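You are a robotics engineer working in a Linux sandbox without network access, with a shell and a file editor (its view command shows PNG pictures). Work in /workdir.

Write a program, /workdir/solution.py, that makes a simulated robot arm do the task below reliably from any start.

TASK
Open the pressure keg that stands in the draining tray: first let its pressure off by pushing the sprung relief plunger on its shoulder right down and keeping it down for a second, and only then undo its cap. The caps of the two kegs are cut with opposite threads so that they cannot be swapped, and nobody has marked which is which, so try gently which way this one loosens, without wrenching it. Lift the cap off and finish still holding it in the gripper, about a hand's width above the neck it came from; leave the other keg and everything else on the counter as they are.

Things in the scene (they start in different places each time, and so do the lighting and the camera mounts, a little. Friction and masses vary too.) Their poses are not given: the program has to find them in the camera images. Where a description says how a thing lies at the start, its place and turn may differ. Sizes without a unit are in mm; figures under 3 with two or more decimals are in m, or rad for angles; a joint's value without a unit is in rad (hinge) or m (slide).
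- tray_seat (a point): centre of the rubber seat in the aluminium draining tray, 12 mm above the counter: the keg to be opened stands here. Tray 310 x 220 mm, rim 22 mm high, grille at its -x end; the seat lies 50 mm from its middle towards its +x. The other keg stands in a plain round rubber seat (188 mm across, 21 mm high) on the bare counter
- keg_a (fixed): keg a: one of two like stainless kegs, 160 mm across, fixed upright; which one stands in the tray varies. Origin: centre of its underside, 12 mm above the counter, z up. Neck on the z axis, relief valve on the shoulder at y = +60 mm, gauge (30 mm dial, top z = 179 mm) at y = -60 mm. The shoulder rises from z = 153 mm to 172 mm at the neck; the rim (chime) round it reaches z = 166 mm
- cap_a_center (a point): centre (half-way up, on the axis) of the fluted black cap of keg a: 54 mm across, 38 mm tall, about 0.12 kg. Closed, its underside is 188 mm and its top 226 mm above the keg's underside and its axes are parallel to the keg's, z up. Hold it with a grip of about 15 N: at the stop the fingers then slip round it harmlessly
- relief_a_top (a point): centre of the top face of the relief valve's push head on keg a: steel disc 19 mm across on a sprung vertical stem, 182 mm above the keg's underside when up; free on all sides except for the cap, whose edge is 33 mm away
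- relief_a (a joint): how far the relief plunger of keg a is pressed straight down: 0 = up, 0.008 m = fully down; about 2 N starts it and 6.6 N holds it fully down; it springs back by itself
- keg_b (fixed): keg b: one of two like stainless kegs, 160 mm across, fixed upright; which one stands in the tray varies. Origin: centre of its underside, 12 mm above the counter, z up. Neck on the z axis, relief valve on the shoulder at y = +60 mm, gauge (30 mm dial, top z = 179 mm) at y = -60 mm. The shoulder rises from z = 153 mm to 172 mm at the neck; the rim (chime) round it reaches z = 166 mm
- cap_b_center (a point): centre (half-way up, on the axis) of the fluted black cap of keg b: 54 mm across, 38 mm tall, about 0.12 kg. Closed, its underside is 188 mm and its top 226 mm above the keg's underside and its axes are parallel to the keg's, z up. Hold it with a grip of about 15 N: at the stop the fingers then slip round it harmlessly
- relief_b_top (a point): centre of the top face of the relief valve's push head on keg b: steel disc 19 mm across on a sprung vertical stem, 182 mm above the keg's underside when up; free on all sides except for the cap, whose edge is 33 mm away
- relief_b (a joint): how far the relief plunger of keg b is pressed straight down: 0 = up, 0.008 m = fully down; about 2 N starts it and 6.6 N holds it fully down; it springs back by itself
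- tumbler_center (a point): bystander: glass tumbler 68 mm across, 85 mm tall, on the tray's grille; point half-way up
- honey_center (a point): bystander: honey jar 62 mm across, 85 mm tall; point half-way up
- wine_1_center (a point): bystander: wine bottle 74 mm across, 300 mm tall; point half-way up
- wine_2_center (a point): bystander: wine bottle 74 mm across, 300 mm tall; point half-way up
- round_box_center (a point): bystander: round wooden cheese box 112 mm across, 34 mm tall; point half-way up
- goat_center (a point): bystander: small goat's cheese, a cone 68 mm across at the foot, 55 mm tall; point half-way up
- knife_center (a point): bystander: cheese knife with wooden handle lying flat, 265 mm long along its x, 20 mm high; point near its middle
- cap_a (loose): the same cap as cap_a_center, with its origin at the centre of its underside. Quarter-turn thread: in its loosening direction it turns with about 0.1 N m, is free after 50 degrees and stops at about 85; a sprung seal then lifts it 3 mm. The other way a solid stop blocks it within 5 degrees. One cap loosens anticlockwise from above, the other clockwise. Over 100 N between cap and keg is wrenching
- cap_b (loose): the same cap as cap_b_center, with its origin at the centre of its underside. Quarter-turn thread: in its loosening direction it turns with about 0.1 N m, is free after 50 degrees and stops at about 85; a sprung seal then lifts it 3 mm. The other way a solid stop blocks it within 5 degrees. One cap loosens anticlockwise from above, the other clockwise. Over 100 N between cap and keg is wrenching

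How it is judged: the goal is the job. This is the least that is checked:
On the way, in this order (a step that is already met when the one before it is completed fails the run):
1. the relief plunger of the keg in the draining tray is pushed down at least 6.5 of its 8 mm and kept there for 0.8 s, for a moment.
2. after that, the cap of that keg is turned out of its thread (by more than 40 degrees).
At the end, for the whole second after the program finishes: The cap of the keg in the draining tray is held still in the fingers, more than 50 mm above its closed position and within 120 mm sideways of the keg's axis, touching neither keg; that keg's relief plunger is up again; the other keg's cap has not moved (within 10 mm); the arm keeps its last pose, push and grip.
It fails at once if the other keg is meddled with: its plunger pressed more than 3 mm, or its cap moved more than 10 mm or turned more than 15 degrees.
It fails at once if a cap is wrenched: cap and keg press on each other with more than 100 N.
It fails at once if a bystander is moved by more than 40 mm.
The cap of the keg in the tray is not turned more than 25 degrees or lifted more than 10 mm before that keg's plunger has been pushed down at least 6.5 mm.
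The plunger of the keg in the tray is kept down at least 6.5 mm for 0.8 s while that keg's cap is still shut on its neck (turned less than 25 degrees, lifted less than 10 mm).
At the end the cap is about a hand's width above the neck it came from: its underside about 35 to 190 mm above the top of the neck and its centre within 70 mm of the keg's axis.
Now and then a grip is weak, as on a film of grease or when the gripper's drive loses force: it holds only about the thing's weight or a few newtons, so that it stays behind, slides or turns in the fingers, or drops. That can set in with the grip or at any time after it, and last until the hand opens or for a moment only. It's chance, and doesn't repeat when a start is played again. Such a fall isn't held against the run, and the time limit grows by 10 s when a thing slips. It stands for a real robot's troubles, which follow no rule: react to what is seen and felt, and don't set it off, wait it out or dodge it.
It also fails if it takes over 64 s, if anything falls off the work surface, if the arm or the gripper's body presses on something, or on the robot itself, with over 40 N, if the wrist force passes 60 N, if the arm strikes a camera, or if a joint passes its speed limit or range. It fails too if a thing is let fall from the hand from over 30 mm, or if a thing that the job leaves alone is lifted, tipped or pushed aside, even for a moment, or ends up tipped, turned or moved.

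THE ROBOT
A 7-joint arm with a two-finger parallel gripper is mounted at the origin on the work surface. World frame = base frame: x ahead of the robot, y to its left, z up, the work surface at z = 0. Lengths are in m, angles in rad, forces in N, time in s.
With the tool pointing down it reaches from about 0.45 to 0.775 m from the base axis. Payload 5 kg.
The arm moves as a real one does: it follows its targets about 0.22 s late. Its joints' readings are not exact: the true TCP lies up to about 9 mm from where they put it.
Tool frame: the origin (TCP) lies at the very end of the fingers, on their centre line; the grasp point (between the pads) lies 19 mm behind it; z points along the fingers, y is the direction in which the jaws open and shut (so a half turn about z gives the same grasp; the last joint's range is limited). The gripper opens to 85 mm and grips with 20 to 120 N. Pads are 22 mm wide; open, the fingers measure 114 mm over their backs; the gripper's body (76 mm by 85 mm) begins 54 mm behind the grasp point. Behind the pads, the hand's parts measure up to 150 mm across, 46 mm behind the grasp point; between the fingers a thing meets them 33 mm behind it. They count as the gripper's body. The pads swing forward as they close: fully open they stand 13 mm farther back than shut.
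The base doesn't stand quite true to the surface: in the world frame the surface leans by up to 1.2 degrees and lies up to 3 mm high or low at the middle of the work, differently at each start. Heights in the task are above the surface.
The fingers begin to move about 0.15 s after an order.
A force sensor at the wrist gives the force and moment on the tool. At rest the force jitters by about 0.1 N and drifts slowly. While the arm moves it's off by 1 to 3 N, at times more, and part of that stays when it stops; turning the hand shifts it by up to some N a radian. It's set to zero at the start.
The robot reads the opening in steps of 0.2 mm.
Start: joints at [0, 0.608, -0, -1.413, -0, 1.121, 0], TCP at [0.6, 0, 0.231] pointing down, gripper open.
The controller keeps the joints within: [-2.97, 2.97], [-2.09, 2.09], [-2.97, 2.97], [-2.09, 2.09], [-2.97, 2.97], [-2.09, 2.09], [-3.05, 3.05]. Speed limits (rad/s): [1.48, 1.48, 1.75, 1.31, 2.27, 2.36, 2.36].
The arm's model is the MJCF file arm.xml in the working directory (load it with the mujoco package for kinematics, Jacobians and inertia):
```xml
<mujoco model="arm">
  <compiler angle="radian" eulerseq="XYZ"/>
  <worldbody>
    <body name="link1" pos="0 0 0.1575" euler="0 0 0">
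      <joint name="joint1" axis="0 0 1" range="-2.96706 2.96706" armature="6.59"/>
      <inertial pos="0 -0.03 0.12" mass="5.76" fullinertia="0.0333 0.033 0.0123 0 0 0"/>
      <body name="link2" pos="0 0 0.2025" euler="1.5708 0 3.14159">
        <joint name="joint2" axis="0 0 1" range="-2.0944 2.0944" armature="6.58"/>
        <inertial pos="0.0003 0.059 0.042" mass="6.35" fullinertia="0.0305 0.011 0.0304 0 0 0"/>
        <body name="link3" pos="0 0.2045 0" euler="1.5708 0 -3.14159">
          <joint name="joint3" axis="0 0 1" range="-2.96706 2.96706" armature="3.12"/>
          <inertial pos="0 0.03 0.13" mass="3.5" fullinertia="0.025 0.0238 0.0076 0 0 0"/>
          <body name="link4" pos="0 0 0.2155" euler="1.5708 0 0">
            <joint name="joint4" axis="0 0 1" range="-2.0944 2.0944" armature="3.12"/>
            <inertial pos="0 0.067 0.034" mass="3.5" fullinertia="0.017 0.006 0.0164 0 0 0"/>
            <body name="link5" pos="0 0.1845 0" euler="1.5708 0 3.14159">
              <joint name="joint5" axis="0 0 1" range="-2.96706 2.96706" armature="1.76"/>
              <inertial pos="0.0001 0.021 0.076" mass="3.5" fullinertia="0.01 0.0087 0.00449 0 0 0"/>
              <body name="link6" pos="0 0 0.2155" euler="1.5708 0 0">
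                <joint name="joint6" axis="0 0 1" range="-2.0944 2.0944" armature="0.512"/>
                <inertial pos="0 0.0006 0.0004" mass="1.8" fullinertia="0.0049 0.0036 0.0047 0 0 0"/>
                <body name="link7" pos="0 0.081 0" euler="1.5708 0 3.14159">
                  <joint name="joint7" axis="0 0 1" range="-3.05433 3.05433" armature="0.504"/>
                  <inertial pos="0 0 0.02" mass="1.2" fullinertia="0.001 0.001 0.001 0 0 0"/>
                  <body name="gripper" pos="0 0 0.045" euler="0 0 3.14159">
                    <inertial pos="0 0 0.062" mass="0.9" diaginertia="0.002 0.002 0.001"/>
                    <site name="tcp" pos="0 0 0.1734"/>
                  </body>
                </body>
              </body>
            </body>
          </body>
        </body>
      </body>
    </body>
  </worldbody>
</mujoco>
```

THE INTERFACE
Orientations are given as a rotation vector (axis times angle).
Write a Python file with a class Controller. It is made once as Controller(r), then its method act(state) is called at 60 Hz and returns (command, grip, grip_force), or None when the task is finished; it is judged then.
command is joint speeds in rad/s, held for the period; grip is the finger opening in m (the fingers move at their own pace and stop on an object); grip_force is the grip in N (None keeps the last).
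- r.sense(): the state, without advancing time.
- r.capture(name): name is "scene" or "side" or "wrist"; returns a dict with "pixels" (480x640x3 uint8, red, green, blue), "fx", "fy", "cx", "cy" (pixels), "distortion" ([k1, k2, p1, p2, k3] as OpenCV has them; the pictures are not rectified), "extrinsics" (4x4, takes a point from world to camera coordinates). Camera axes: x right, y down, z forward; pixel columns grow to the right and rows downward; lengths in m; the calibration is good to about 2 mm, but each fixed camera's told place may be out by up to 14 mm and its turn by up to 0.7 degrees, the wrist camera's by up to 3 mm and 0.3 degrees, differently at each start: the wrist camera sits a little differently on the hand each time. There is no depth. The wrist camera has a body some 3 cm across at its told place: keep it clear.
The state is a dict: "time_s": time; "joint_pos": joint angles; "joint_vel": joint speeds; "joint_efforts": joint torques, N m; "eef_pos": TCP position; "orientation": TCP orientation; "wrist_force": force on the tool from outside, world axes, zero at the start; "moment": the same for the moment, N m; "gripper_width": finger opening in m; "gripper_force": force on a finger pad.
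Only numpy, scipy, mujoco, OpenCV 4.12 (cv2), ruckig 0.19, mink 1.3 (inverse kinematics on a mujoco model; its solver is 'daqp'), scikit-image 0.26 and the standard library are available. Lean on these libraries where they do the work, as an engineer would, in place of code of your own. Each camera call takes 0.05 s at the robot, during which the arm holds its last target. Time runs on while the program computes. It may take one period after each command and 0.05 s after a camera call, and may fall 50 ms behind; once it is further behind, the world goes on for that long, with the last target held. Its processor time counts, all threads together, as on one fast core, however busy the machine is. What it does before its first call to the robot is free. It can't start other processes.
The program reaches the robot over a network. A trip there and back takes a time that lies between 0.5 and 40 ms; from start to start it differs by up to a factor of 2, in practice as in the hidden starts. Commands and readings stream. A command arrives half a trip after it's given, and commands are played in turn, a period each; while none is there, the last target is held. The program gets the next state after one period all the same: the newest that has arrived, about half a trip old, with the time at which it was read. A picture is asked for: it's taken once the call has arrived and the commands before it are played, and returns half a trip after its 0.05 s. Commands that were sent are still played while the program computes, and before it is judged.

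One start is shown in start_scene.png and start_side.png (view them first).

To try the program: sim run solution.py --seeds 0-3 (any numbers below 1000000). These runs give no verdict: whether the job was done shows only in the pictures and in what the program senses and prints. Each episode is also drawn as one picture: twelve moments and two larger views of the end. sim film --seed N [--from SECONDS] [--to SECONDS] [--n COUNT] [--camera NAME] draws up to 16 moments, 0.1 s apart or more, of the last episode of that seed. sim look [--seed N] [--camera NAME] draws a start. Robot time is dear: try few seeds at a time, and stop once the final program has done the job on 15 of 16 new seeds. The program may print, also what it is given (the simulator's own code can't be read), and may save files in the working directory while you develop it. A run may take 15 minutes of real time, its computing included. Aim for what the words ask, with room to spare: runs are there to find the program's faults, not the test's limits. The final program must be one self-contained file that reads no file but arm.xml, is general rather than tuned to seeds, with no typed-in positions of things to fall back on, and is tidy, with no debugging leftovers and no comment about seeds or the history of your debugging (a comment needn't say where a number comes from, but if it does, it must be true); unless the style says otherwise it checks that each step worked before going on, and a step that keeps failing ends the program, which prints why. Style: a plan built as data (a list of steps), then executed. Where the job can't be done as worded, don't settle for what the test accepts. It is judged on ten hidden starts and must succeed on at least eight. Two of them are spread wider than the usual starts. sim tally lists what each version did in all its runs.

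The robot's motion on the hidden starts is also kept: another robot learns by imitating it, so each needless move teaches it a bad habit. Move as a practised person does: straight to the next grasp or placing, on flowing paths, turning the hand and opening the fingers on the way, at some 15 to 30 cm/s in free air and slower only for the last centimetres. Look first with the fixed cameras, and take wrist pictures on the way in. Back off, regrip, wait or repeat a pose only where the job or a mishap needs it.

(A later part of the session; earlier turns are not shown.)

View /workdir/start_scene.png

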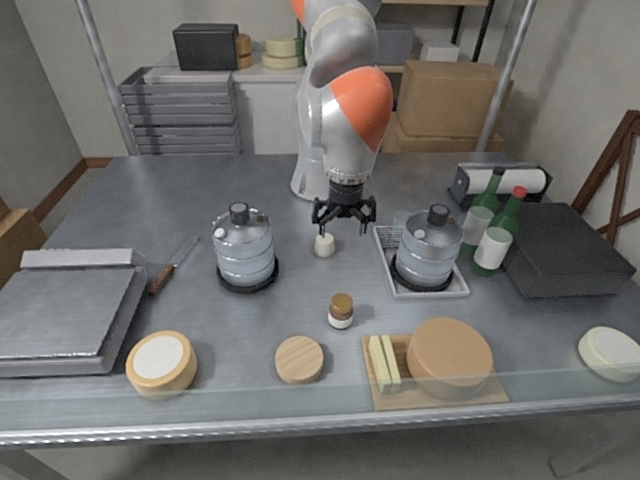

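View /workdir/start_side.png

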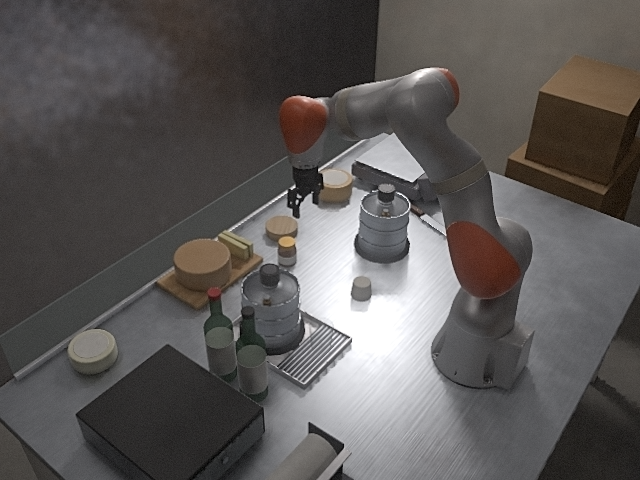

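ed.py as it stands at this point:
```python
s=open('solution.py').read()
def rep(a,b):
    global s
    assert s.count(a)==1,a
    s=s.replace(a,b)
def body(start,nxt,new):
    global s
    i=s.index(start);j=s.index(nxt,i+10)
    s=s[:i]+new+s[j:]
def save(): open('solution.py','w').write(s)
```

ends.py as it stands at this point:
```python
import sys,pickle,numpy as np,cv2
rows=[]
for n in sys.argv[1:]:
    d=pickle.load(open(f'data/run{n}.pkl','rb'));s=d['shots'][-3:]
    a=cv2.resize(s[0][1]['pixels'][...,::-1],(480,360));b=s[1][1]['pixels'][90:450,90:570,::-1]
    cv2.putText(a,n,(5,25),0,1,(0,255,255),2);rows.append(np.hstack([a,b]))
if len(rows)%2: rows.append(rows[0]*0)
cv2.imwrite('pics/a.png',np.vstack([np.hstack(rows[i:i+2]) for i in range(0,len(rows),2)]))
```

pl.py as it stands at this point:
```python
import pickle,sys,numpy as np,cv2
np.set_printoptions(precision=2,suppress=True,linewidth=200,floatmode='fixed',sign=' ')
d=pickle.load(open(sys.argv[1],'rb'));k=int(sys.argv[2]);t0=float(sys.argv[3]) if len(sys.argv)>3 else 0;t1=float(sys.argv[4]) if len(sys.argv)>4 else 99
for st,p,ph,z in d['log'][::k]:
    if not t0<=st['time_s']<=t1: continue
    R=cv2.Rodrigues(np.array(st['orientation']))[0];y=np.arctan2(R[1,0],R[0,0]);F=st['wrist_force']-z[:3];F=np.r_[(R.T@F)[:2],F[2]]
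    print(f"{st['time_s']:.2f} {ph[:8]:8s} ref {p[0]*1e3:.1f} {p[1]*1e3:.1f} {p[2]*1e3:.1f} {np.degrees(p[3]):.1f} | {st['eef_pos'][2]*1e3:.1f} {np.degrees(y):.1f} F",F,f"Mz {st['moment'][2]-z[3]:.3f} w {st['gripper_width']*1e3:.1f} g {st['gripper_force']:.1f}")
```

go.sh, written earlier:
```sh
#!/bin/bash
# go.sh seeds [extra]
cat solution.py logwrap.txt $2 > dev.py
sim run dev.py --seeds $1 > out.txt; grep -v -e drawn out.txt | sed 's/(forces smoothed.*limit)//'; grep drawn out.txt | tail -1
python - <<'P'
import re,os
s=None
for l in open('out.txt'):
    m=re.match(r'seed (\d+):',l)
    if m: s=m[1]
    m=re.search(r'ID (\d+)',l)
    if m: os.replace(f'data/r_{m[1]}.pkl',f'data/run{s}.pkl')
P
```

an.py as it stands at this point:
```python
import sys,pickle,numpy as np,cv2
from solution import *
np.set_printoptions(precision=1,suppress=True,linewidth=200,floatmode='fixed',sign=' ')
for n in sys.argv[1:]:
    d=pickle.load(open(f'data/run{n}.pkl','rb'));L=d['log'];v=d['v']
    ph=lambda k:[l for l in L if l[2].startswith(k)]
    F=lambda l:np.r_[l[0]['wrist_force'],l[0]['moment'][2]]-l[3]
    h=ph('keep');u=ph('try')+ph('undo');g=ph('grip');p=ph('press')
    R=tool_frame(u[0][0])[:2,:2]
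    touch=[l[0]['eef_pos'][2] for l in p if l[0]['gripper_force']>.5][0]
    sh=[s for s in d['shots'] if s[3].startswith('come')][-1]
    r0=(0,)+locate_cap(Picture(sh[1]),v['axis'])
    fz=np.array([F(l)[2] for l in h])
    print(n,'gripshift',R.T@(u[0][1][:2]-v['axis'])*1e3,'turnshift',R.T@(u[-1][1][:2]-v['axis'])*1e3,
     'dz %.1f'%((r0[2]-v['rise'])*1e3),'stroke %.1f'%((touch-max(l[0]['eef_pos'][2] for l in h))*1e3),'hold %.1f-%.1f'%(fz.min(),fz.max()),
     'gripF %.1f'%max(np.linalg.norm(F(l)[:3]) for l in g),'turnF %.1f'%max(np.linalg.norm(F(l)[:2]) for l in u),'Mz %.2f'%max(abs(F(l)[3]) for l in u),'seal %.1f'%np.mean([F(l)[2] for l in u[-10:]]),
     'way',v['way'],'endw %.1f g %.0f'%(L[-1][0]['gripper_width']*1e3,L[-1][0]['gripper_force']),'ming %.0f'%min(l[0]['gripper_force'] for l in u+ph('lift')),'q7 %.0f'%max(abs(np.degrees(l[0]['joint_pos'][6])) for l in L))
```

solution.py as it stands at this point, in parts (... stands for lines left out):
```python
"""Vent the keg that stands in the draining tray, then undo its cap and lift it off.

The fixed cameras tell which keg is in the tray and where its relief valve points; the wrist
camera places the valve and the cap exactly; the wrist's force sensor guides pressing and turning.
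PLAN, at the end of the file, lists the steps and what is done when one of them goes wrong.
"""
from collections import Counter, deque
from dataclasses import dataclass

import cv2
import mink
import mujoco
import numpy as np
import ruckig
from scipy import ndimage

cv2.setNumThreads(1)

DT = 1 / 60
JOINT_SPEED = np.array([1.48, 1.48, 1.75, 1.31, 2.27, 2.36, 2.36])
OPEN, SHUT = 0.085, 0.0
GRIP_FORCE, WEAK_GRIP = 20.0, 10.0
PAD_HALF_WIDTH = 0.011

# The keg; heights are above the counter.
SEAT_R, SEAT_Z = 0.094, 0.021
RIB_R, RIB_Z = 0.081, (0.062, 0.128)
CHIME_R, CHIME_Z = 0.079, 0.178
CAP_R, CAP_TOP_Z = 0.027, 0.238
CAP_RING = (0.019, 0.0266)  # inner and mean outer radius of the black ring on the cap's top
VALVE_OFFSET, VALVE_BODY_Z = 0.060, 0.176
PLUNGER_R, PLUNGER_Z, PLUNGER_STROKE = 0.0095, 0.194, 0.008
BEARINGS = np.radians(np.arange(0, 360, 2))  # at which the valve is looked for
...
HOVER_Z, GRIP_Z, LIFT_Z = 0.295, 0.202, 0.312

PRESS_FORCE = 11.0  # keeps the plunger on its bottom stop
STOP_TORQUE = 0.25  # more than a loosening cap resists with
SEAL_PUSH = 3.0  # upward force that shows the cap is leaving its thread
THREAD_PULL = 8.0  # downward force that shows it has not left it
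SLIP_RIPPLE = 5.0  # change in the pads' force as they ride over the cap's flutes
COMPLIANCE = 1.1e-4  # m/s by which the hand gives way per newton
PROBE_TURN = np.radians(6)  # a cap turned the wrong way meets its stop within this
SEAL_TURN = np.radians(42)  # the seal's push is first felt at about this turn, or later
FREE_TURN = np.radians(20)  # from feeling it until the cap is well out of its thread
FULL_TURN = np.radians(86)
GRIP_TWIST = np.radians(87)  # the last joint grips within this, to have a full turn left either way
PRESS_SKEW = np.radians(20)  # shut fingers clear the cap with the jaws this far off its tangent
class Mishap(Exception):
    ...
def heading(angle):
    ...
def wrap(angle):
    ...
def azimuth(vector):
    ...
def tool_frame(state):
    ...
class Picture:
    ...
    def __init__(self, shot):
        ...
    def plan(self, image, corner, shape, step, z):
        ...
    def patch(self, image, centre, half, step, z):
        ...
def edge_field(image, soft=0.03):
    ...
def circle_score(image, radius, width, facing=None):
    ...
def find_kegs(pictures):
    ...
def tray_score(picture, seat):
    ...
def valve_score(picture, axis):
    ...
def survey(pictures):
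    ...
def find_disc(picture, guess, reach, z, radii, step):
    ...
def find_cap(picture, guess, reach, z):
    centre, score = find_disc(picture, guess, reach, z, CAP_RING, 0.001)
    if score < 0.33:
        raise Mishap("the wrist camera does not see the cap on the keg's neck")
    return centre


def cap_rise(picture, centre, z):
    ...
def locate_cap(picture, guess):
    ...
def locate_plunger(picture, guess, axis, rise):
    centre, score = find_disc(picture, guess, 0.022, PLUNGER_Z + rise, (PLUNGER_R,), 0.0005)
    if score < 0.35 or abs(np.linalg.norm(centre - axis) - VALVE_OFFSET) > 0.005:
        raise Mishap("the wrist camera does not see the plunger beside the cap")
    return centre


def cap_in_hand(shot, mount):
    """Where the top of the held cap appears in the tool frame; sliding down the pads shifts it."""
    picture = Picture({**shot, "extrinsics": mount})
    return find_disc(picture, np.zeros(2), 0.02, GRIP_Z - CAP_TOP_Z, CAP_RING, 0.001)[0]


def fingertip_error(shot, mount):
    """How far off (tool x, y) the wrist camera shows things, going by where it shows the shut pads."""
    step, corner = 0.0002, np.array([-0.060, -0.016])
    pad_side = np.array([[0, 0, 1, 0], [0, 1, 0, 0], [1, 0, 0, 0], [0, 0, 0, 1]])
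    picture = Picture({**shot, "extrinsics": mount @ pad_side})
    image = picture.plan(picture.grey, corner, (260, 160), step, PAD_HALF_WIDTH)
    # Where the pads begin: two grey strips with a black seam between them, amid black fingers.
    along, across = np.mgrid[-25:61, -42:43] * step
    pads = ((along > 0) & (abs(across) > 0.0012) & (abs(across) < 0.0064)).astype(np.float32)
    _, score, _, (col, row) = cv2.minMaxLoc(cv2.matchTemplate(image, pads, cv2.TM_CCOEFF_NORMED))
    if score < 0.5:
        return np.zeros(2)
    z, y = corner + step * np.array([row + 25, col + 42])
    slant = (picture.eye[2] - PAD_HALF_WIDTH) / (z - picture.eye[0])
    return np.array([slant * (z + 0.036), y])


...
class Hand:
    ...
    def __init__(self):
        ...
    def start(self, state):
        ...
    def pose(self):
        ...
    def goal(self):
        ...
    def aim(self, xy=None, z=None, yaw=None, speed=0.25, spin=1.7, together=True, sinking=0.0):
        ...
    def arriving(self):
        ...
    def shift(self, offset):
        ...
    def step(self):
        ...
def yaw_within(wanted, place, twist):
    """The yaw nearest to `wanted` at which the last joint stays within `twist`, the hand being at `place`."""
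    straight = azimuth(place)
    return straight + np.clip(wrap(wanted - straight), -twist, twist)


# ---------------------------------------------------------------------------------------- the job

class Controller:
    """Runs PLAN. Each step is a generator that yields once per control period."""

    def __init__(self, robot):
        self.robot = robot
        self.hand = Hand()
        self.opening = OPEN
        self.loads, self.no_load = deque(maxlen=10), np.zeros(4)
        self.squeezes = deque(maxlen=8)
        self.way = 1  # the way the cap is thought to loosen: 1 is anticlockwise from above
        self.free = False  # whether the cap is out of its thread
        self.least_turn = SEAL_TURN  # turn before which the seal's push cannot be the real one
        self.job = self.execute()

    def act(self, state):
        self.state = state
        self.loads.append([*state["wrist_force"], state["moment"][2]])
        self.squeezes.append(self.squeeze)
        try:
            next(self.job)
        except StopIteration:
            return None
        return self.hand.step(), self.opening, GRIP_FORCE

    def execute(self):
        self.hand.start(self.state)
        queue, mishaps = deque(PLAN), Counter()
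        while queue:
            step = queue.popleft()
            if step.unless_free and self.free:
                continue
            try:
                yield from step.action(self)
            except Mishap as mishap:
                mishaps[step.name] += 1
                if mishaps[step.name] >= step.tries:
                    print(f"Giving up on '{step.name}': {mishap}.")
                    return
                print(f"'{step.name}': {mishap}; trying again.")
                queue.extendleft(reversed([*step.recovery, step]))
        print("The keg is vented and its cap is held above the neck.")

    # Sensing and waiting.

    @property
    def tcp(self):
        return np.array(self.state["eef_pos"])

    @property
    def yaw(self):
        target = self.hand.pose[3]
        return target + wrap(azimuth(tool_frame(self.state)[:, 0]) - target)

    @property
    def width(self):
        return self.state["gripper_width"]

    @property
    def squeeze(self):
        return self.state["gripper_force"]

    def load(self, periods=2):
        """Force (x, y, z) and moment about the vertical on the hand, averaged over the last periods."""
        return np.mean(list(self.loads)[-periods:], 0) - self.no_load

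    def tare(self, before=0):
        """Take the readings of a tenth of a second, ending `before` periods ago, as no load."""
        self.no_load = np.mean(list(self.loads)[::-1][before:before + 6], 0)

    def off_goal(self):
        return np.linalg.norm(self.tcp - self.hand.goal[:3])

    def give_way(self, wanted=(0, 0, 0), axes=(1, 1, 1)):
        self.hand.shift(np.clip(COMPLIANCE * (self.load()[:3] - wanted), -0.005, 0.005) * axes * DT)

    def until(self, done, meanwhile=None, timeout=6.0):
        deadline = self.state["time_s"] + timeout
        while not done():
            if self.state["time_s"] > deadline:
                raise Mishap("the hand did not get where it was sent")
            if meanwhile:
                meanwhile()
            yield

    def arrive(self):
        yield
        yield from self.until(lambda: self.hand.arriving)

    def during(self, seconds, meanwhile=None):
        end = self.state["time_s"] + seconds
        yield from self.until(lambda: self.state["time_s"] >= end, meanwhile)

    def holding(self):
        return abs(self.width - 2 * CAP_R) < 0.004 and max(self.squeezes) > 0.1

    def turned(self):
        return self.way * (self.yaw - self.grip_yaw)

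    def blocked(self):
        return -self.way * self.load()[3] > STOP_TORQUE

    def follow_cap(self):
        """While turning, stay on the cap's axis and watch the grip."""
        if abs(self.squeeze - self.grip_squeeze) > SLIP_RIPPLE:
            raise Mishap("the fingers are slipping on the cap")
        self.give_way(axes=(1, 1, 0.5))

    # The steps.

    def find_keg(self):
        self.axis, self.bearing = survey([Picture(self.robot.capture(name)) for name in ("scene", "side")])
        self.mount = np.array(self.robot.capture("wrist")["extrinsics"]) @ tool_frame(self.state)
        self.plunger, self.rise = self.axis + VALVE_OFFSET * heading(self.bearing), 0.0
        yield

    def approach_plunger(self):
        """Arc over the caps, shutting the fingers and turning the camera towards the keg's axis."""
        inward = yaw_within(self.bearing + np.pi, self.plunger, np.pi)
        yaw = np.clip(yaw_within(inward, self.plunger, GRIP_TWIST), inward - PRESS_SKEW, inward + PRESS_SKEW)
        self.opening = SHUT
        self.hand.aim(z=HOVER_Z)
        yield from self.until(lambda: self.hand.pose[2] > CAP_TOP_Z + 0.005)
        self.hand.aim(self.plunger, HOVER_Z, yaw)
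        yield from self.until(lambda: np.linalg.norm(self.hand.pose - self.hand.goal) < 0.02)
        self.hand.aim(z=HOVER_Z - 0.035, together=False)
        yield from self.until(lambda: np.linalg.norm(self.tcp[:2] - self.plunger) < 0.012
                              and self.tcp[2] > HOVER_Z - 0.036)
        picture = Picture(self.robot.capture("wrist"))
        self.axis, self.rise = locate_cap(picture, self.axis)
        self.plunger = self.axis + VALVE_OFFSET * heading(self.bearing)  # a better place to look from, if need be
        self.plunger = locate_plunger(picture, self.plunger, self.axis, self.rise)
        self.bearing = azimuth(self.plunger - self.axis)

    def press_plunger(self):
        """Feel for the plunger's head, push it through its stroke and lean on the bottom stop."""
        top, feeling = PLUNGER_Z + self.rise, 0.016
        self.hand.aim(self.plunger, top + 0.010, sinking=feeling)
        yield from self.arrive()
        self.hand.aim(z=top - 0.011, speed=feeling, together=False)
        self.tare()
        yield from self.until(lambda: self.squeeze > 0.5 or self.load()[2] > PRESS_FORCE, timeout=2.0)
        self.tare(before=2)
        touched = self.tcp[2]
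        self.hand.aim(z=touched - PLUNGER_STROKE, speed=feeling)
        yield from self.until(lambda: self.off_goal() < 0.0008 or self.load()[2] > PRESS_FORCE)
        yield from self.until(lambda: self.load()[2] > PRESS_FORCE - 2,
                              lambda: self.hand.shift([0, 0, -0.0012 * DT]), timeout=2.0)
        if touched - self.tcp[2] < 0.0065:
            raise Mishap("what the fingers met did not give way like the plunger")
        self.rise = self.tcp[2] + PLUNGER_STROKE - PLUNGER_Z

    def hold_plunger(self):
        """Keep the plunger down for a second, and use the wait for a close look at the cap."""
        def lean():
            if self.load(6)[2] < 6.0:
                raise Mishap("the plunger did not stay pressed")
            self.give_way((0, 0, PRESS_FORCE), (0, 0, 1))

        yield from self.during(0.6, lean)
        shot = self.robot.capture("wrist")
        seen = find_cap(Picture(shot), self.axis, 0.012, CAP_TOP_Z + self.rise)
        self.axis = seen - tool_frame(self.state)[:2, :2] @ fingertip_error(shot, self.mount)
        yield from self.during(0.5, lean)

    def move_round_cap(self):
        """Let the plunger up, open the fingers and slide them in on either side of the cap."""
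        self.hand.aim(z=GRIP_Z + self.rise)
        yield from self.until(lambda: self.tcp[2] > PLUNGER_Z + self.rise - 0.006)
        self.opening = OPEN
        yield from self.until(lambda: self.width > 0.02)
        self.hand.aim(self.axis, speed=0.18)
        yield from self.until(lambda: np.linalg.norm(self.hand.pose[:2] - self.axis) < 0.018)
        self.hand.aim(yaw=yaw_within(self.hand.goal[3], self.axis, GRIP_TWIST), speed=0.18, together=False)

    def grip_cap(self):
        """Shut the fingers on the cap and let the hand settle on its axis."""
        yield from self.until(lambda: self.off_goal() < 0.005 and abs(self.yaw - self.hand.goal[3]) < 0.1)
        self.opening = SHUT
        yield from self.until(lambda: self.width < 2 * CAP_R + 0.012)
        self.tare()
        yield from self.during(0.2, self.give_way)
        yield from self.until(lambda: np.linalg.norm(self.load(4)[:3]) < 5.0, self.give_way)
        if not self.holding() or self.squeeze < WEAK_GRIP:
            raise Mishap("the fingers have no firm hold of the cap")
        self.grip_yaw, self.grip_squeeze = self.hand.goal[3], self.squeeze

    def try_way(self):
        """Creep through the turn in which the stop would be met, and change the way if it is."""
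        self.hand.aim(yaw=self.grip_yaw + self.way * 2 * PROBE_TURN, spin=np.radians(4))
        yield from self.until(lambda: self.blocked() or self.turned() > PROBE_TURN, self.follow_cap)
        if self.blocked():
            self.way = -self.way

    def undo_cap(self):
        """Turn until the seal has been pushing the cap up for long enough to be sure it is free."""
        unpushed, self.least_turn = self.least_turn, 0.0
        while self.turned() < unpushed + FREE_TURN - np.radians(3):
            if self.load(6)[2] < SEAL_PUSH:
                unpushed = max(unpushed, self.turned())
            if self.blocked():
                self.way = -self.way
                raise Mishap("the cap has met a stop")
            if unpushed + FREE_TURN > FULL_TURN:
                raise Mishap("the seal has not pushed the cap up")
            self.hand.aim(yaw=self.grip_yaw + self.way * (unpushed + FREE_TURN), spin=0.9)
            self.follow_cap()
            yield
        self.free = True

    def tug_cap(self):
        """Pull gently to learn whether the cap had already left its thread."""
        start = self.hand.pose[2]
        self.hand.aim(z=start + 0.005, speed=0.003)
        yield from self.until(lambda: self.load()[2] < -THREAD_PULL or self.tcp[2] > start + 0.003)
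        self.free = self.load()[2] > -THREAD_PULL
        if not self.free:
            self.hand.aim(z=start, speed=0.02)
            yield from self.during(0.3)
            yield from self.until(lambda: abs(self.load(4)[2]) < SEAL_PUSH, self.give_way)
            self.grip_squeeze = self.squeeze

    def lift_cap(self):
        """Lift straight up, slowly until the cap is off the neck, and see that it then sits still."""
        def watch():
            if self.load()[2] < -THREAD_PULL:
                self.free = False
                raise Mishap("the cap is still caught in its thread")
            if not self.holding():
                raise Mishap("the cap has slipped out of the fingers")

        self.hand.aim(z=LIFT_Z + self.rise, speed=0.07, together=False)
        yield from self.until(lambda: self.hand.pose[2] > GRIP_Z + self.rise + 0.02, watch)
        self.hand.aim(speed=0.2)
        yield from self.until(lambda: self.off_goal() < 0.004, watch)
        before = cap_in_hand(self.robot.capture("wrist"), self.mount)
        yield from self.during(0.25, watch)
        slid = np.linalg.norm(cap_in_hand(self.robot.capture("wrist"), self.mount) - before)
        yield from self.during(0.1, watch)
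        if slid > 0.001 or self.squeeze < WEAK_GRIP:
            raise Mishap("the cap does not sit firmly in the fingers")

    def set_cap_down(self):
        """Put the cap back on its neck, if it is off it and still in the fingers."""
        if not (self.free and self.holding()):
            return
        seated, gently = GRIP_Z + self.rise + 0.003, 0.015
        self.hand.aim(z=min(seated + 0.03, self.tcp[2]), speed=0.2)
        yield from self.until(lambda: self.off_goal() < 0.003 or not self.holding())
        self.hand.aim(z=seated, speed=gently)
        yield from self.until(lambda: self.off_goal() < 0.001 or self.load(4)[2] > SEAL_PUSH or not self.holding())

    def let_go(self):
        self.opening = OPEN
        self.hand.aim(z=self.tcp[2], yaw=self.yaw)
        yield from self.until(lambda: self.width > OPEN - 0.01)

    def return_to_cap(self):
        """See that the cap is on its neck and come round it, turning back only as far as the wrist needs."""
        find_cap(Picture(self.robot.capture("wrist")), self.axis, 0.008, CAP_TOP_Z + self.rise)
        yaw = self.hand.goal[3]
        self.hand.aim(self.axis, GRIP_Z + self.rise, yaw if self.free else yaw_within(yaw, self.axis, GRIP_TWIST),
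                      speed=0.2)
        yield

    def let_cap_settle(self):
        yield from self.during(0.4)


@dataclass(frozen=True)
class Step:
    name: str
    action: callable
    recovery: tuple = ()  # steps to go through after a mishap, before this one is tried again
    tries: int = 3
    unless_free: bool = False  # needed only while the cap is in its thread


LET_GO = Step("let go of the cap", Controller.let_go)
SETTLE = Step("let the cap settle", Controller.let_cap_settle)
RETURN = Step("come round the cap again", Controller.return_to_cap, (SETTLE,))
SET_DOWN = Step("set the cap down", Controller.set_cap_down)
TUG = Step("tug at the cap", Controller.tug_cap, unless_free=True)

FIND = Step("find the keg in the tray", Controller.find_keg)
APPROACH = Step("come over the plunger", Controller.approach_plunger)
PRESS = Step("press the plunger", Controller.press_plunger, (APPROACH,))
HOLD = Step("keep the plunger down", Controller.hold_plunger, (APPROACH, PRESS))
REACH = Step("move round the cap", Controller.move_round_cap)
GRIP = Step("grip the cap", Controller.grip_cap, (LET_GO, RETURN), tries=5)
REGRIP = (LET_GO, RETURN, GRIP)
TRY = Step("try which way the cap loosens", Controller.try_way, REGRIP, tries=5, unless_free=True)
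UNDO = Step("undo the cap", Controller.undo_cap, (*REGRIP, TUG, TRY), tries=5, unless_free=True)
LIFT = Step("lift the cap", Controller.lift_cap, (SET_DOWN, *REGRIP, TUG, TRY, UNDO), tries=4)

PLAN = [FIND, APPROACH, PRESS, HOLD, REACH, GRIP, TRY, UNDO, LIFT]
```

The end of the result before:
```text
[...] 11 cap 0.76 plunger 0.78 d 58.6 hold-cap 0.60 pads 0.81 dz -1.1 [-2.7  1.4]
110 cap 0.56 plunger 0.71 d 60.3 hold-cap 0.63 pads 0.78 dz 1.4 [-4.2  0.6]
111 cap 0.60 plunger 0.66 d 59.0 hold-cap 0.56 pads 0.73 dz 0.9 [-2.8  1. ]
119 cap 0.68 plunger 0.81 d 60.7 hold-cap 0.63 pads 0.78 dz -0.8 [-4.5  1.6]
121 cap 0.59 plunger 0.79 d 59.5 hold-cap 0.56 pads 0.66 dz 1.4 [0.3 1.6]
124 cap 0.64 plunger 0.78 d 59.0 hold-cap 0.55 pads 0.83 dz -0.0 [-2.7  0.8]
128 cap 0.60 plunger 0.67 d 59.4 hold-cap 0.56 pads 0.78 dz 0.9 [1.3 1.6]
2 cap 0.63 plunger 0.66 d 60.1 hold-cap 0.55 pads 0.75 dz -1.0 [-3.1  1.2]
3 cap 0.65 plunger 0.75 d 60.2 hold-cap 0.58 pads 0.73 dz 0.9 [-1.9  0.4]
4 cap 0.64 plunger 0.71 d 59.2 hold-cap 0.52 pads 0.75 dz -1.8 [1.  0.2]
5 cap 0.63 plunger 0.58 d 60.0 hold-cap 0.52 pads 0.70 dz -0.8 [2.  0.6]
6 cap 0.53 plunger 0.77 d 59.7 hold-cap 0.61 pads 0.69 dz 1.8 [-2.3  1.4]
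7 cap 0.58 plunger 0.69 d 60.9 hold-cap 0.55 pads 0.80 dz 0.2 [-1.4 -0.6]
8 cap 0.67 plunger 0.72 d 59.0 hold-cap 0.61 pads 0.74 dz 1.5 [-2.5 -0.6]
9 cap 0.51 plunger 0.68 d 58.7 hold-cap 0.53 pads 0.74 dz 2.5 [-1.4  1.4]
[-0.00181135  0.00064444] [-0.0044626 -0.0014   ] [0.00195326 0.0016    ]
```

```bash
cd /workdir; python - <<'E'
import ed
from ed import rep,body
rep('from dataclasses import dataclass\n','from dataclasses import dataclass\nfrom typing import Callable\n')
rep('action: callable','action: Callable')
rep('PAD_HALF_WIDTH = 0.011\n','PAD_HALF_WIDTH = 0.011\nPAD_ROOT = -0.0385  # tool z at which the shut pads begin, as the wrist camera shows them\n')
rep('(z + 0.036)','(z - PAD_ROOT)')
rep('score < 0.33','score < 0.3')
rep('''COMPLIANCE =''','''SLIDE = 0.001  # shift of the cap in the wrist picture that shows it sliding in the fingers
COMPLIANCE =''')
rep('''        self.way = 1 ''','''        self.state = None
        self.mount = None  # takes a point from the tool frame to the wrist camera's
        self.axis = self.plunger = None  # where the keg's axis and its plunger are (x, y)
        self.bearing = None  # direction from the one to the other
        self.rise = 0.0  # how much higher than nominal the arm finds the keg
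        self.grip_yaw = self.grip_squeeze = None  # as they were when the cap was gripped
        self.way = 1 ''')
rep("self.plunger, self.rise = self.axis + VALVE_OFFSET * heading(self.bearing), 0.0","self.plunger = self.axis + VALVE_OFFSET * heading(self.bearing)")
rep('''timeout=6.0):
''','''timeout=6.0, otherwise="the hand did not get where it was sent"):
''')
rep('raise Mishap("the hand did not get where it was sent")','raise Mishap(otherwise)')
rep('''> PRESS_FORCE, timeout=2.0)''','''> PRESS_FORCE,
                              timeout=2.0, otherwise="the fingers have not met the plunger")''')
rep('''                              lambda: self.hand.shift([0, 0, -0.0012 * DT]), timeout=2.0)''','''                              lambda: self.hand.shift([0, 0, -0.0012 * DT]),
                              timeout=2.0, otherwise="the plunger has not reached its bottom stop")''')
rep('''< 5.0, self.give_way)''','''< 5.0, self.give_way,
                              otherwise="the hand keeps pushing on the cap")''')
rep('''self.rise - 0.006)
        self.opening = OPEN
        yield from self.until(lambda: self.width > 0.02)''','''self.rise - PLUNGER_STROKE + 0.001)
        self.opening = OPEN
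        yield from self.until(lambda: self.width > 0.002)''')
body('def cap_in_hand','def fingertip_error','')
rep('''    def turned(self):''','''    def cap_in_hand(self):
        """Where the wrist camera shows the held cap in the tool frame; sliding down the pads shifts it."""
        picture = Picture({**self.robot.capture("wrist"), "extrinsics": self.mount})
        return find_disc(picture, np.zeros(2), 0.02, GRIP_Z - CAP_TOP_Z, CAP_RING, 0.001)[0]

    def turned(self):''')
body('        start = self.hand.pose[2]','    def lift_cap','''        start, before = self.hand.pose[2], self.cap_in_hand()
        self.hand.aim(z=start + 0.005, speed=0.003)
        yield from self.until(lambda: self.load()[2] < -THREAD_PULL or self.tcp[2] > start + 0.003)
        if self.load()[2] < -THREAD_PULL:
            self.hand.aim(z=start, speed=0.02)
            yield from self.during(0.3)
            yield from self.until(lambda: abs(self.load(4)[2]) < SEAL_PUSH, self.give_way)
            self.grip_squeeze = self.squeeze
        elif np.linalg.norm(self.cap_in_hand() - before) > SLIDE:
            raise Mishap("the fingers have slid up the cap")
        else:
            self.free = True

''')
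rep('before = cap_in_hand(self.robot.capture("wrist"), self.mount)','before = self.cap_in_hand()')
rep('cap_in_hand(self.robot.capture("wrist"), self.mount) - before','self.cap_in_hand() - before')
rep('slid > 0.001','slid > SLIDE')
ed.s=ed.s[:ed.s.index('LET_GO = Step')]+'''FIND = Step("find the keg in the tray", Controller.find_keg)
APPROACH = Step("come over the plunger", Controller.approach_plunger)
PRESS = Step("press the plunger", Controller.press_plunger, (APPROACH,))
HOLD = Step("keep the plunger down", Controller.hold_plunger, (APPROACH, PRESS))
REACH = Step("move round the cap", Controller.move_round_cap)
LET_GO = Step("let go of the cap", Controller.let_go)
SETTLE = Step("let the cap settle", Controller.let_cap_settle)
RETURN = Step("come round the cap again", Controller.return_to_cap, (SETTLE,))
GRIP = Step("grip the cap", Controller.grip_cap, (LET_GO, RETURN), tries=5)
REGRIP = (LET_GO, RETURN, GRIP)
TUG = Step("tug at the cap", Controller.tug_cap, REGRIP, tries=5, unless_free=True)
TRY = Step("try which way the cap loosens", Controller.try_way, REGRIP, tries=5, unless_free=True)
UNDO = Step("undo the cap", Controller.undo_cap, (*REGRIP, TUG, TRY), tries=5, unless_free=True)
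SET_DOWN = Step("set the cap down", Controller.set_cap_down)
LIFT = Step("lift the cap", Controller.lift_cap, (SET_DOWN, *REGRIP, TUG, TRY, UNDO), tries=4)

PLAN = [FIND, APPROACH, PRESS, HOLD, REACH, GRIP, TRY, UNDO, LIFT]
'''
ed.save()
E
sed -i "s/startswith('come')/startswith('come over')/" an.py; awk 'length>120' solution.py
./go.sh 200-207; python an.py $(seq 200 207); python ends.py $(seq 200 207)
```

View /workdir/pics/a.png

```text
seed 200: ran (14.37 s, 0.07 s of it while the program computed)
  peaks : {'wrist_N': 12.6, 'joint_speed': 0.8}
  printed:
    The keg is vented and its cap is held above the neck.
    ID 90159666  find@0.0 come@0.2 press@2.2 keep@4.6 move@5.7 grip@6.5 try@8.1 undo@9.8 lift@11.3
seed 201: ran (13.86 s, 0.07 s of it while the program computed)
  peaks : {'wrist_N': 12.92, 'joint_speed': 0.81}
  printed:
    The keg is vented and its cap is held above the neck.
    ID 95646800  find@0.0 come@0.2 press@1.9 keep@4.5 move@5.6 grip@6.5 try@7.6 undo@9.4 lift@10.8
seed 202: ran (14.22 s, 0.07 s of it while the program computed)
  peaks : {'wrist_N': 13.88, 'joint_speed': 0.73}
  printed:
    The keg is vented and its cap is held above the neck.
    ID 86510799  find@0.0 come@0.2 press@2.1 keep@4.5 move@5.6 grip@6.5 try@7.9 undo@9.5 lift@11.1
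seed 203: ran (13.46 s, 0.07 s of it while the program computed)
  peaks : {'wrist_N': 13.96, 'joint_speed': 0.57}
  printed:
    The keg is vented and its cap is held above the neck.
    ID 83851847  find@0.0 come@0.2 press@2.0 keep@4.4 move@5.5 grip@6.4 try@7.2 undo@9.0 lift@10.4
seed 204: ran (13.99 s, 0.05 s of it while the program computed)
  peaks : {'wrist_N': 12.85, 'joint_speed': 0.85}
  printed:
    The keg is vented and its cap is held above the neck.
    ID 100453181  find@0.0 come@0.2 press@1.9 keep@4.5 move@5.6 grip@6.5 try@7.7 undo@9.5 lift@10.9
seed 205: ran (14.41 s, 0.05 s of it while the program computed)
  peaks : {'wrist_N': 13.08, 'joint_speed': 0.55}
  printed:
    The keg is vented and its cap is held above the neck.
    ID 99430750  find@0.0 come@0.2 press@2.4 keep@5.0 move@6.1 grip@7.0 try@8.2 undo@9.9 lift@11.3
seed 206: ran (13.34 s, 0.05 s of it while the program computed)
  peaks : {'wrist_N': 13.67, 'joint_speed': 0.64}
  printed:
    The keg is vented and its cap is held above the neck.
    ID 97560826  find@0.0 come@0.2 press@1.8 keep@4.3 move@5.4 grip@6.2 try@7.1 undo@8.9 lift@10.2
seed 207: ran (14.17 s, 0.05 s of it while the program computed)
  peaks : {'wrist_N': 13.61, 'joint_speed': 0.85}
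  printed:
    The keg is vented and its cap is held above the neck.
    ID 95430852  find@0.0 come@0.2 press@2.0 keep@4.5 move@5.7 grip@6.5 try@7.8 undo@9.4 lift@11.1
8 run
seed 207 drawn, picture: /workdir/pics/film_88_207.png
200 gripshift [-0.0  0.0] turnshift [-0.0  0.2] dz -2.9 stroke 8.1 hold 9.4-12.8 gripF 14.9 turnF 3.3 Mz 0.06 seal 5.4 way 1 endw 54.0 g 22 ming 20 q7 140
201 gripshift [-0.0  0.0] turnshift [-0.1 -0.0] dz -1.6 stroke 8.1 hold 9.3-12.8 gripF 15.2 turnF 2.0 Mz 0.06 seal 5.5 way 1 endw 54.0 g 21 ming 20 q7 116
202 gripshift [ 0.0  0.1] turnshift [ 0.2  0.3] dz -1.0 stroke 8.0 hold 9.6-13.6 gripF 14.0 turnF 2.7 Mz 0.57 seal 5.2 way -1 endw 54.0 g 21 ming 20 q7 149
203 gripshift [-0.0 -0.0] turnshift [-0.0  0.4] dz -2.4 stroke 8.2 hold 9.5-13.8 gripF 12.8 turnF 11.6 Mz 0.07 seal 5.4 way 1 endw 54.0 g 22 ming 21 q7 88
204 gripshift [ 0.0  0.0] turnshift [ 0.0  0.1] dz -1.2 stroke 8.1 hold 9.3-12.6 gripF 9.2 turnF 2.5 Mz 0.06 seal 4.9 way 1 endw 53.6 g 23 ming 23 q7 126
205 gripshift [-0.0 -0.1] turnshift [-0.1 -0.4] dz 1.0 stroke 8.0 hold 9.5-13.0 gripF 17.8 turnF 2.6 Mz 0.14 seal 5.4 way 1 endw 54.0 g 21 ming 21 q7 117
206 gripshift [-0.0 -0.0] turnshift [-0.4  0.0] dz -0.4 stroke 8.0 hold 9.5-13.6 gripF 16.5 turnF 3.3 Mz 0.12 seal 4.9 way 1 endw 54.0 g 22 ming 21 q7 87
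207 gripshift [-0.0  0.0] turnshift [-0.2 -0.2] dz 0.3 stroke 8.1 hold 9.2-13.1 gripF 13.8 turnF 3.2 Mz 0.58 seal 4.7 way -1 endw 54.0 g 21 ming 21 q7 151
```

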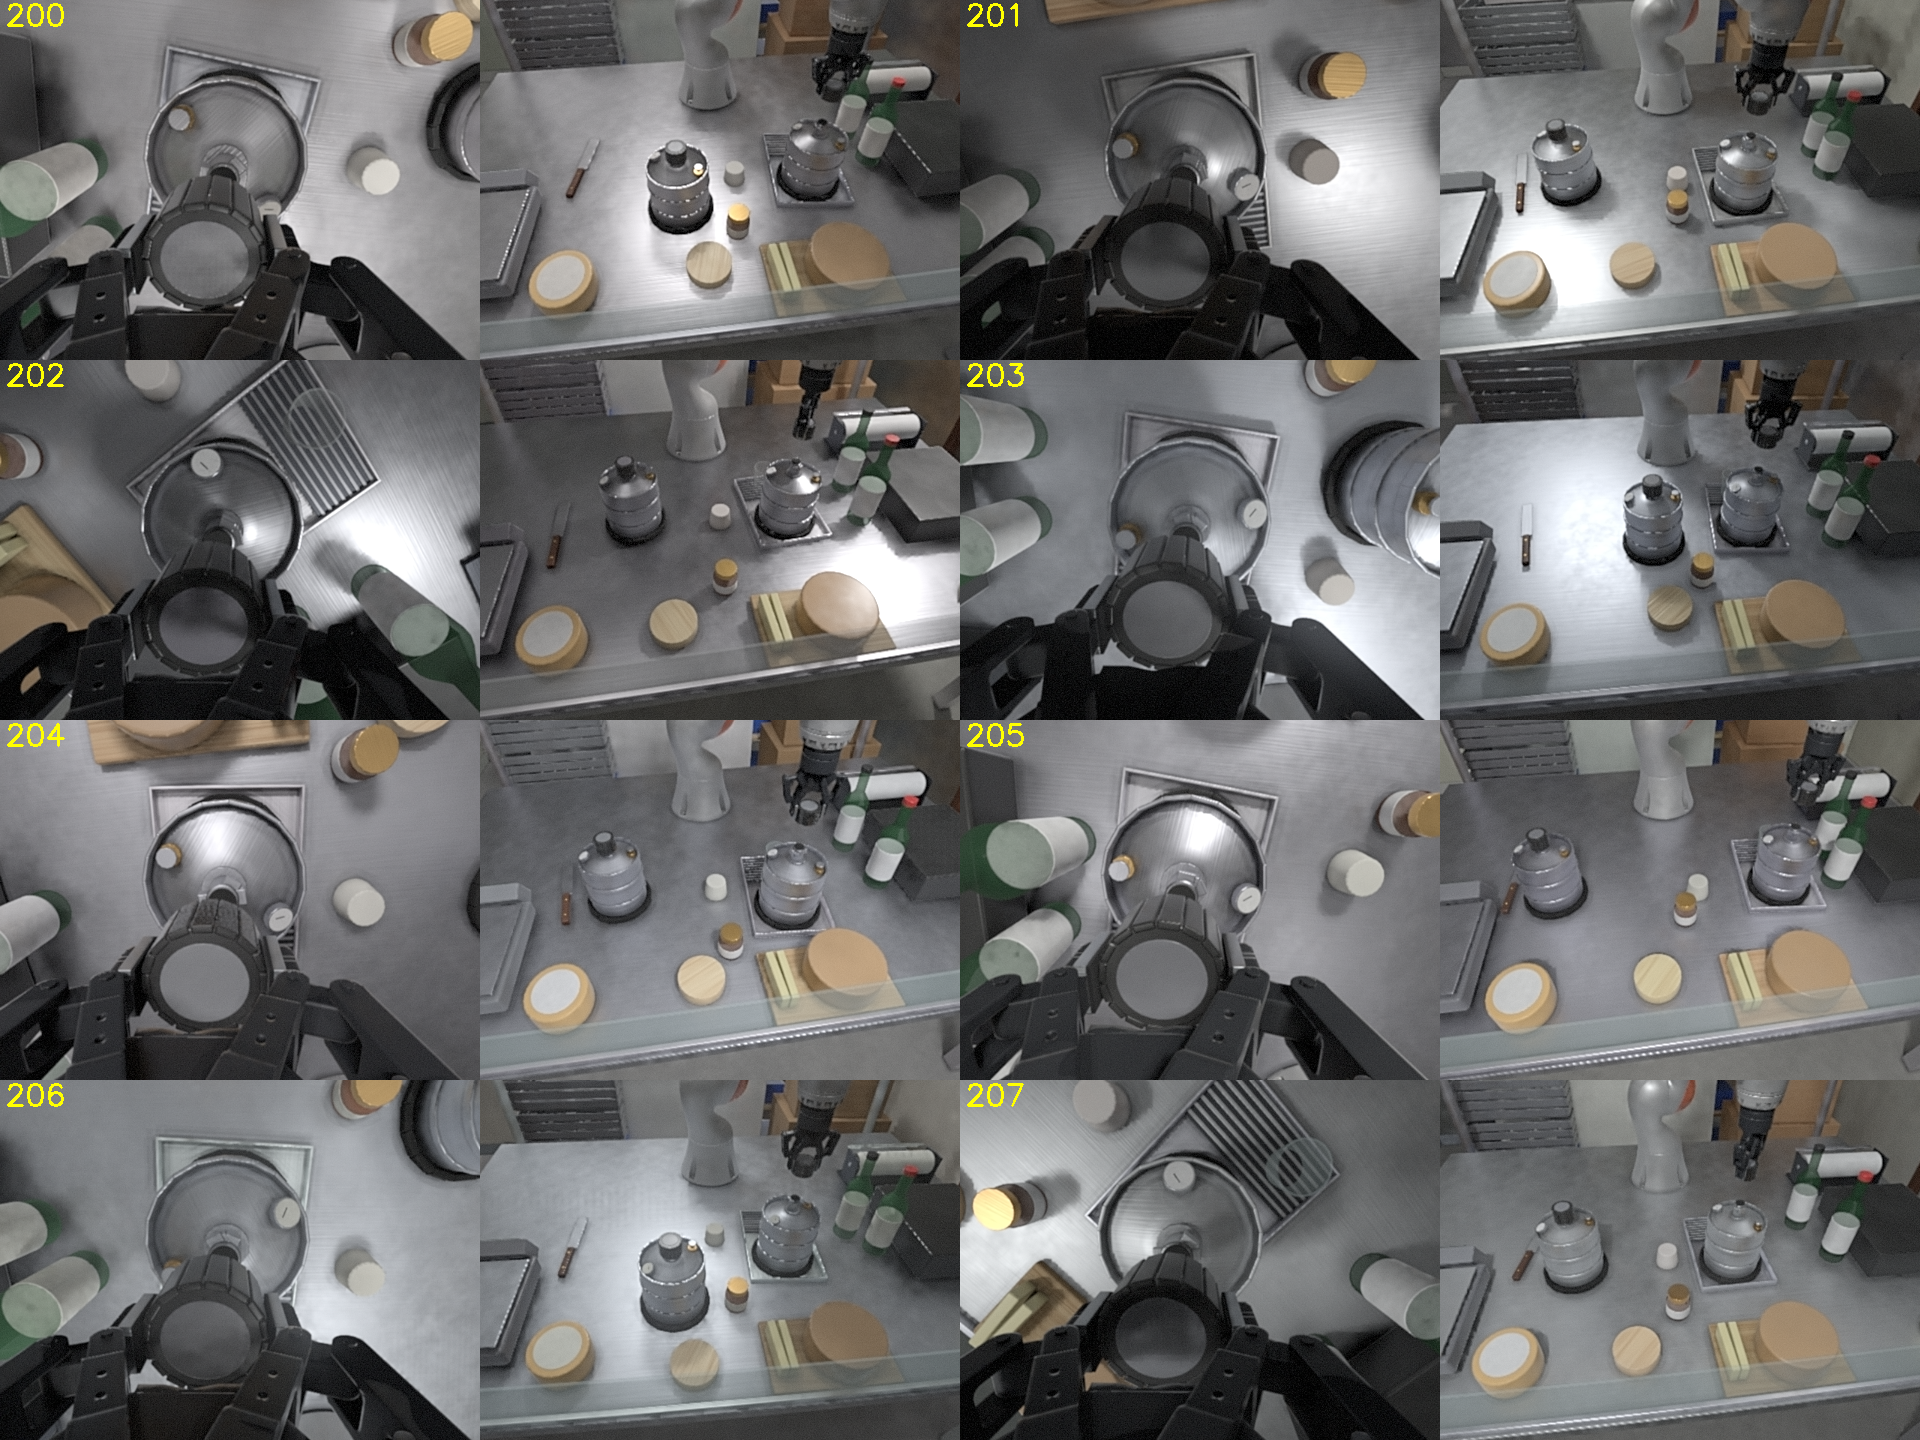

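```bash
cd /workdir; python - <<'E'
import pickle,numpy as np
for n in range(200,208):
    L=pickle.load(open(f'data/run{n}.pkl','rb'))['log']
    F=np.array([l[0]['wrist_force'] for l in L]);M=np.array([l[0]['moment'] for l in L]);g=np.array([l[0]['gripper_force'] for l in L]);w=np.array([l[0]['gripper_width'] for l in L]);ph=np.array([l[2][:4] for l in L])
    free=((ph=='come')|((ph=='move')&(w>.015))|((ph=='grip')&(w>.06)))
    print(n,'free-air max F %.1f M %.2f pad %.1f'%(np.linalg.norm(F[free],axis=1).max(),np.linalg.norm(M[free],axis=1).max(),g[free].max()))
E
python pl.py data/run203.pkl 4 8.8 10.9 | cut -c1-125
cat > tug.txt <<'E'
class Controller(Controller):
    hit=False
    def follow_cap(s):
        lim=np.radians(18 if int(s.shots[0][1]['pixels'].sum())%2 else 55)
        if not s.hit and s.turned()>lim:
            s.hit=True; raise Mishap(f'INJECTED at {np.degrees(lim):.0f}')
        super().follow_cap()
E
./go.sh 201-202 tug.txt
```

```text
200 free-air max F 3.7 M 0.09 pad 0.0
201 free-air max F 3.6 M 0.09 pad 0.0
202 free-air max F 4.1 M 0.09 pad 0.0
203 free-air max F 4.1 M 0.10 pad 0.0
204 free-air max F 3.7 M 0.08 pad 0.0
205 free-air max F 3.7 M 0.09 pad 0.0
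206 free-air max F 3.4 M 0.10 pad 0.0
207 free-air max F 3.7 M 0.08 pad 0.0
8.85 try whic ref 473.8 210.4 205.9 -52.1 | 205.9 -53.0 F [-0.78  0.43  0.60] Mz -0.045 w 54.0 g 20.9
8.92 try whic ref 473.8 210.4 205.9 -51.9 | 205.9 -52.8 F [-0.72  0.33  0.84] Mz -0.049 w 54.0 g 20.9
8.98 undo the ref 473.8 210.4 205.9 -51.6 | 205.9 -52.5 F [-0.50  0.07  0.84] Mz -0.039 w 54.0 g 20.9
9.05 undo the ref 473.8 210.4 205.9 -51.0 | 205.9 -52.2 F [-0.52  0.14  0.67] Mz -0.050 w 54.0 g 20.9
9.12 undo the ref 473.8 210.4 205.9 -49.2 | 205.9 -51.9 F [-0.66  0.62  0.57] Mz -0.044 w 54.0 g 20.9
9.18 undo the ref 473.8 210.4 205.9 -46.1 | 205.9 -51.4 F [-0.19  0.91  0.18] Mz -0.043 w 54.0 g 20.9
9.25 undo the ref 473.8 210.4 205.9 -42.7 | 205.9 -50.4 F [-0.34  0.68  0.17] Mz -0.044 w 54.0 g 20.9
9.32 undo the ref 473.8 210.4 205.9 -39.3 | 205.9 -48.6 F [ 0.20  0.55 -0.54] Mz -0.043 w 54.0 g 20.9
9.38 undo the ref 473.8 210.4 205.9 -35.8 | 205.9 -46.1 F [-0.34  0.00  1.15] Mz -0.046 w 54.0 g 20.9
9.45 undo the ref 473.8 210.4 205.9 -32.4 | 205.9 -43.3 F [-1.23  0.12  1.74] Mz -0.052 w 54.0 g 20.9
9.52 undo the ref 473.8 210.4 205.9 -29.0 | 205.9 -40.2 F [-0.52  0.24  1.67] Mz -0.041 w 54.0 g 20.9
9.58 undo the ref 473.7 210.4 205.9 -25.5 | 205.9 -36.9 F [-0.39  0.81  1.83] Mz -0.044 w 54.0 g 20.8
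9.65 undo the ref 473.7 210.4 205.9 -22.1 | 205.9 -33.6 F [-0.91  1.04  1.68] Mz -0.051 w 54.0 g 20.9
9.72 undo the ref 473.7 210.4 205.9 -18.7 | 205.9 -30.2 F [-0.35  0.55  1.49] Mz -0.052 w 54.0 g 20.9
9.78 undo the ref 473.7 210.3 205.9 -15.2 | 205.9 -26.8 F [ 1.01  0.94  1.14] Mz -0.045 w 54.0 g 20.9
9.85 undo the ref 473.7 210.3 205.9 -11.8 | 205.9 -23.4 F [ 0.04  0.84  2.08] Mz -0.044 w 54.0 g 20.9
9.92 undo the ref 473.7 210.3 205.9 -8.3 | 205.9 -19.9 F [-0.68  2.23  4.03] Mz -0.036 w 54.0 g 21.1
9.98 undo the ref 473.7 210.3 206.0 -4.9 | 206.0 -16.5 F [-1.69  4.44  5.82] Mz -0.049 w 54.0 g 21.2
10.05 undo the ref 473.7 210.3 206.0 -1.5 | 206.0 -13.1 F [-3.69  5.66  5.30] Mz -0.054 w 54.0 g 21.2
10.12 undo the ref 473.6 210.2 206.0 1.5 | 205.9 -9.7 F [-4.47  6.38  4.33] Mz -0.058 w 54.0 g 21.2
10.18 undo the ref 473.6 210.2 206.0 3.1 | 205.9 -6.3 F [-4.57  7.81  4.93] Mz -0.052 w 54.0 g 21.3
10.25 undo the ref 473.6 210.1 206.0 3.5 | 205.9 -3.1 F [-5.01  9.19  5.85] Mz -0.066 w 54.0 g 21.3
10.32 undo the ref 473.5 210.1 206.1 3.5 | 205.9 -0.6 F [-5.84  9.02  5.76] Mz -0.058 w 54.0 g 21.4
10.38 lift the ref 473.5 210.0 206.1 3.5 | 205.9 1.1 F [-5.66  9.78  5.48] Mz -0.062 w 54.0 g 21.4
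10.45 lift the ref 473.5 210.0 207.1 3.5 | 206.0 2.1 F [-6.09  9.21  5.39] Mz -0.062 w 54.0 g 21.4
10.52 lift the ref 473.5 210.0 210.3 3.5 | 206.0 2.7 F [-4.90  8.72  3.03] Mz -0.045 w 54.0 g 21.3
10.58 lift the ref 473.5 210.0 214.8 3.5 | 206.6 3.0 F [-4.27  8.21  2.00] Mz -0.032 w 54.0 g 21.2
10.65 lift the ref 473.5 210.0 219.5 3.5 | 208.1 3.2 F [-4.37  8.40  0.43] Mz -0.026 w 54.0 g 21.2
10.72 lift the ref 473.5 210.0 224.2 3.5 | 210.8 3.3 F [-1.90  7.81 -3.28] Mz -0.013 w 54.0 g 21.8
10.78 lift the ref 473.5 210.0 228.9 3.5 | 214.2 3.4 F [-1.83  9.33 -3.59] Mz -0.003 w 54.0 g 21.8
10.85 lift the ref 473.5 210.0 234.5 3.5 | 218.3 3.4 F [-2.33  8.93 -2.80] Mz -0.002 w 54.0 g 21.8
seed 201: ran (15.91 s, 0.05 s of it while the program computed)
  peaks : {'wrist_N': 12.83, 'joint_speed': 0.81}
  printed:
    'undo the cap': INJECTED at 55; trying again.
    The keg is vented and its cap is held above the neck.
    ID 95646800  find@0.0 come@0.2 press@1.9 keep@4.5 move@5.6 grip@6.5 try@7.6 undo@9.4 let@10.6 come@10.9 grip@11.0 tug@11.5 lift@12.8
seed 202: ran (21.18 s, 0.05 s of it while the program computed)
  peaks : {'wrist_N': 21.33, 'joint_speed': 0.73}
  printed:
    'undo the cap': INJECTED at 18; trying again.
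    'tug at the cap': the fingers have slid up the cap; trying again.
    The keg is vented and its cap is held above the neck.
    ID 86510799  find@0.0 come@0.2 press@2.1 keep@4.6 move@5.7 grip@6.6 try@8.0 undo@9.6 let@10.4 come@10.8 grip@10.8 tug@12.0 let@13.3 come@13.7 grip@13.7 tug@14.7 try@15.5 undo@17.3 lift@18.1
2 run
seed 202 drawn, picture: /workdir/pics/film_90_202.png
```

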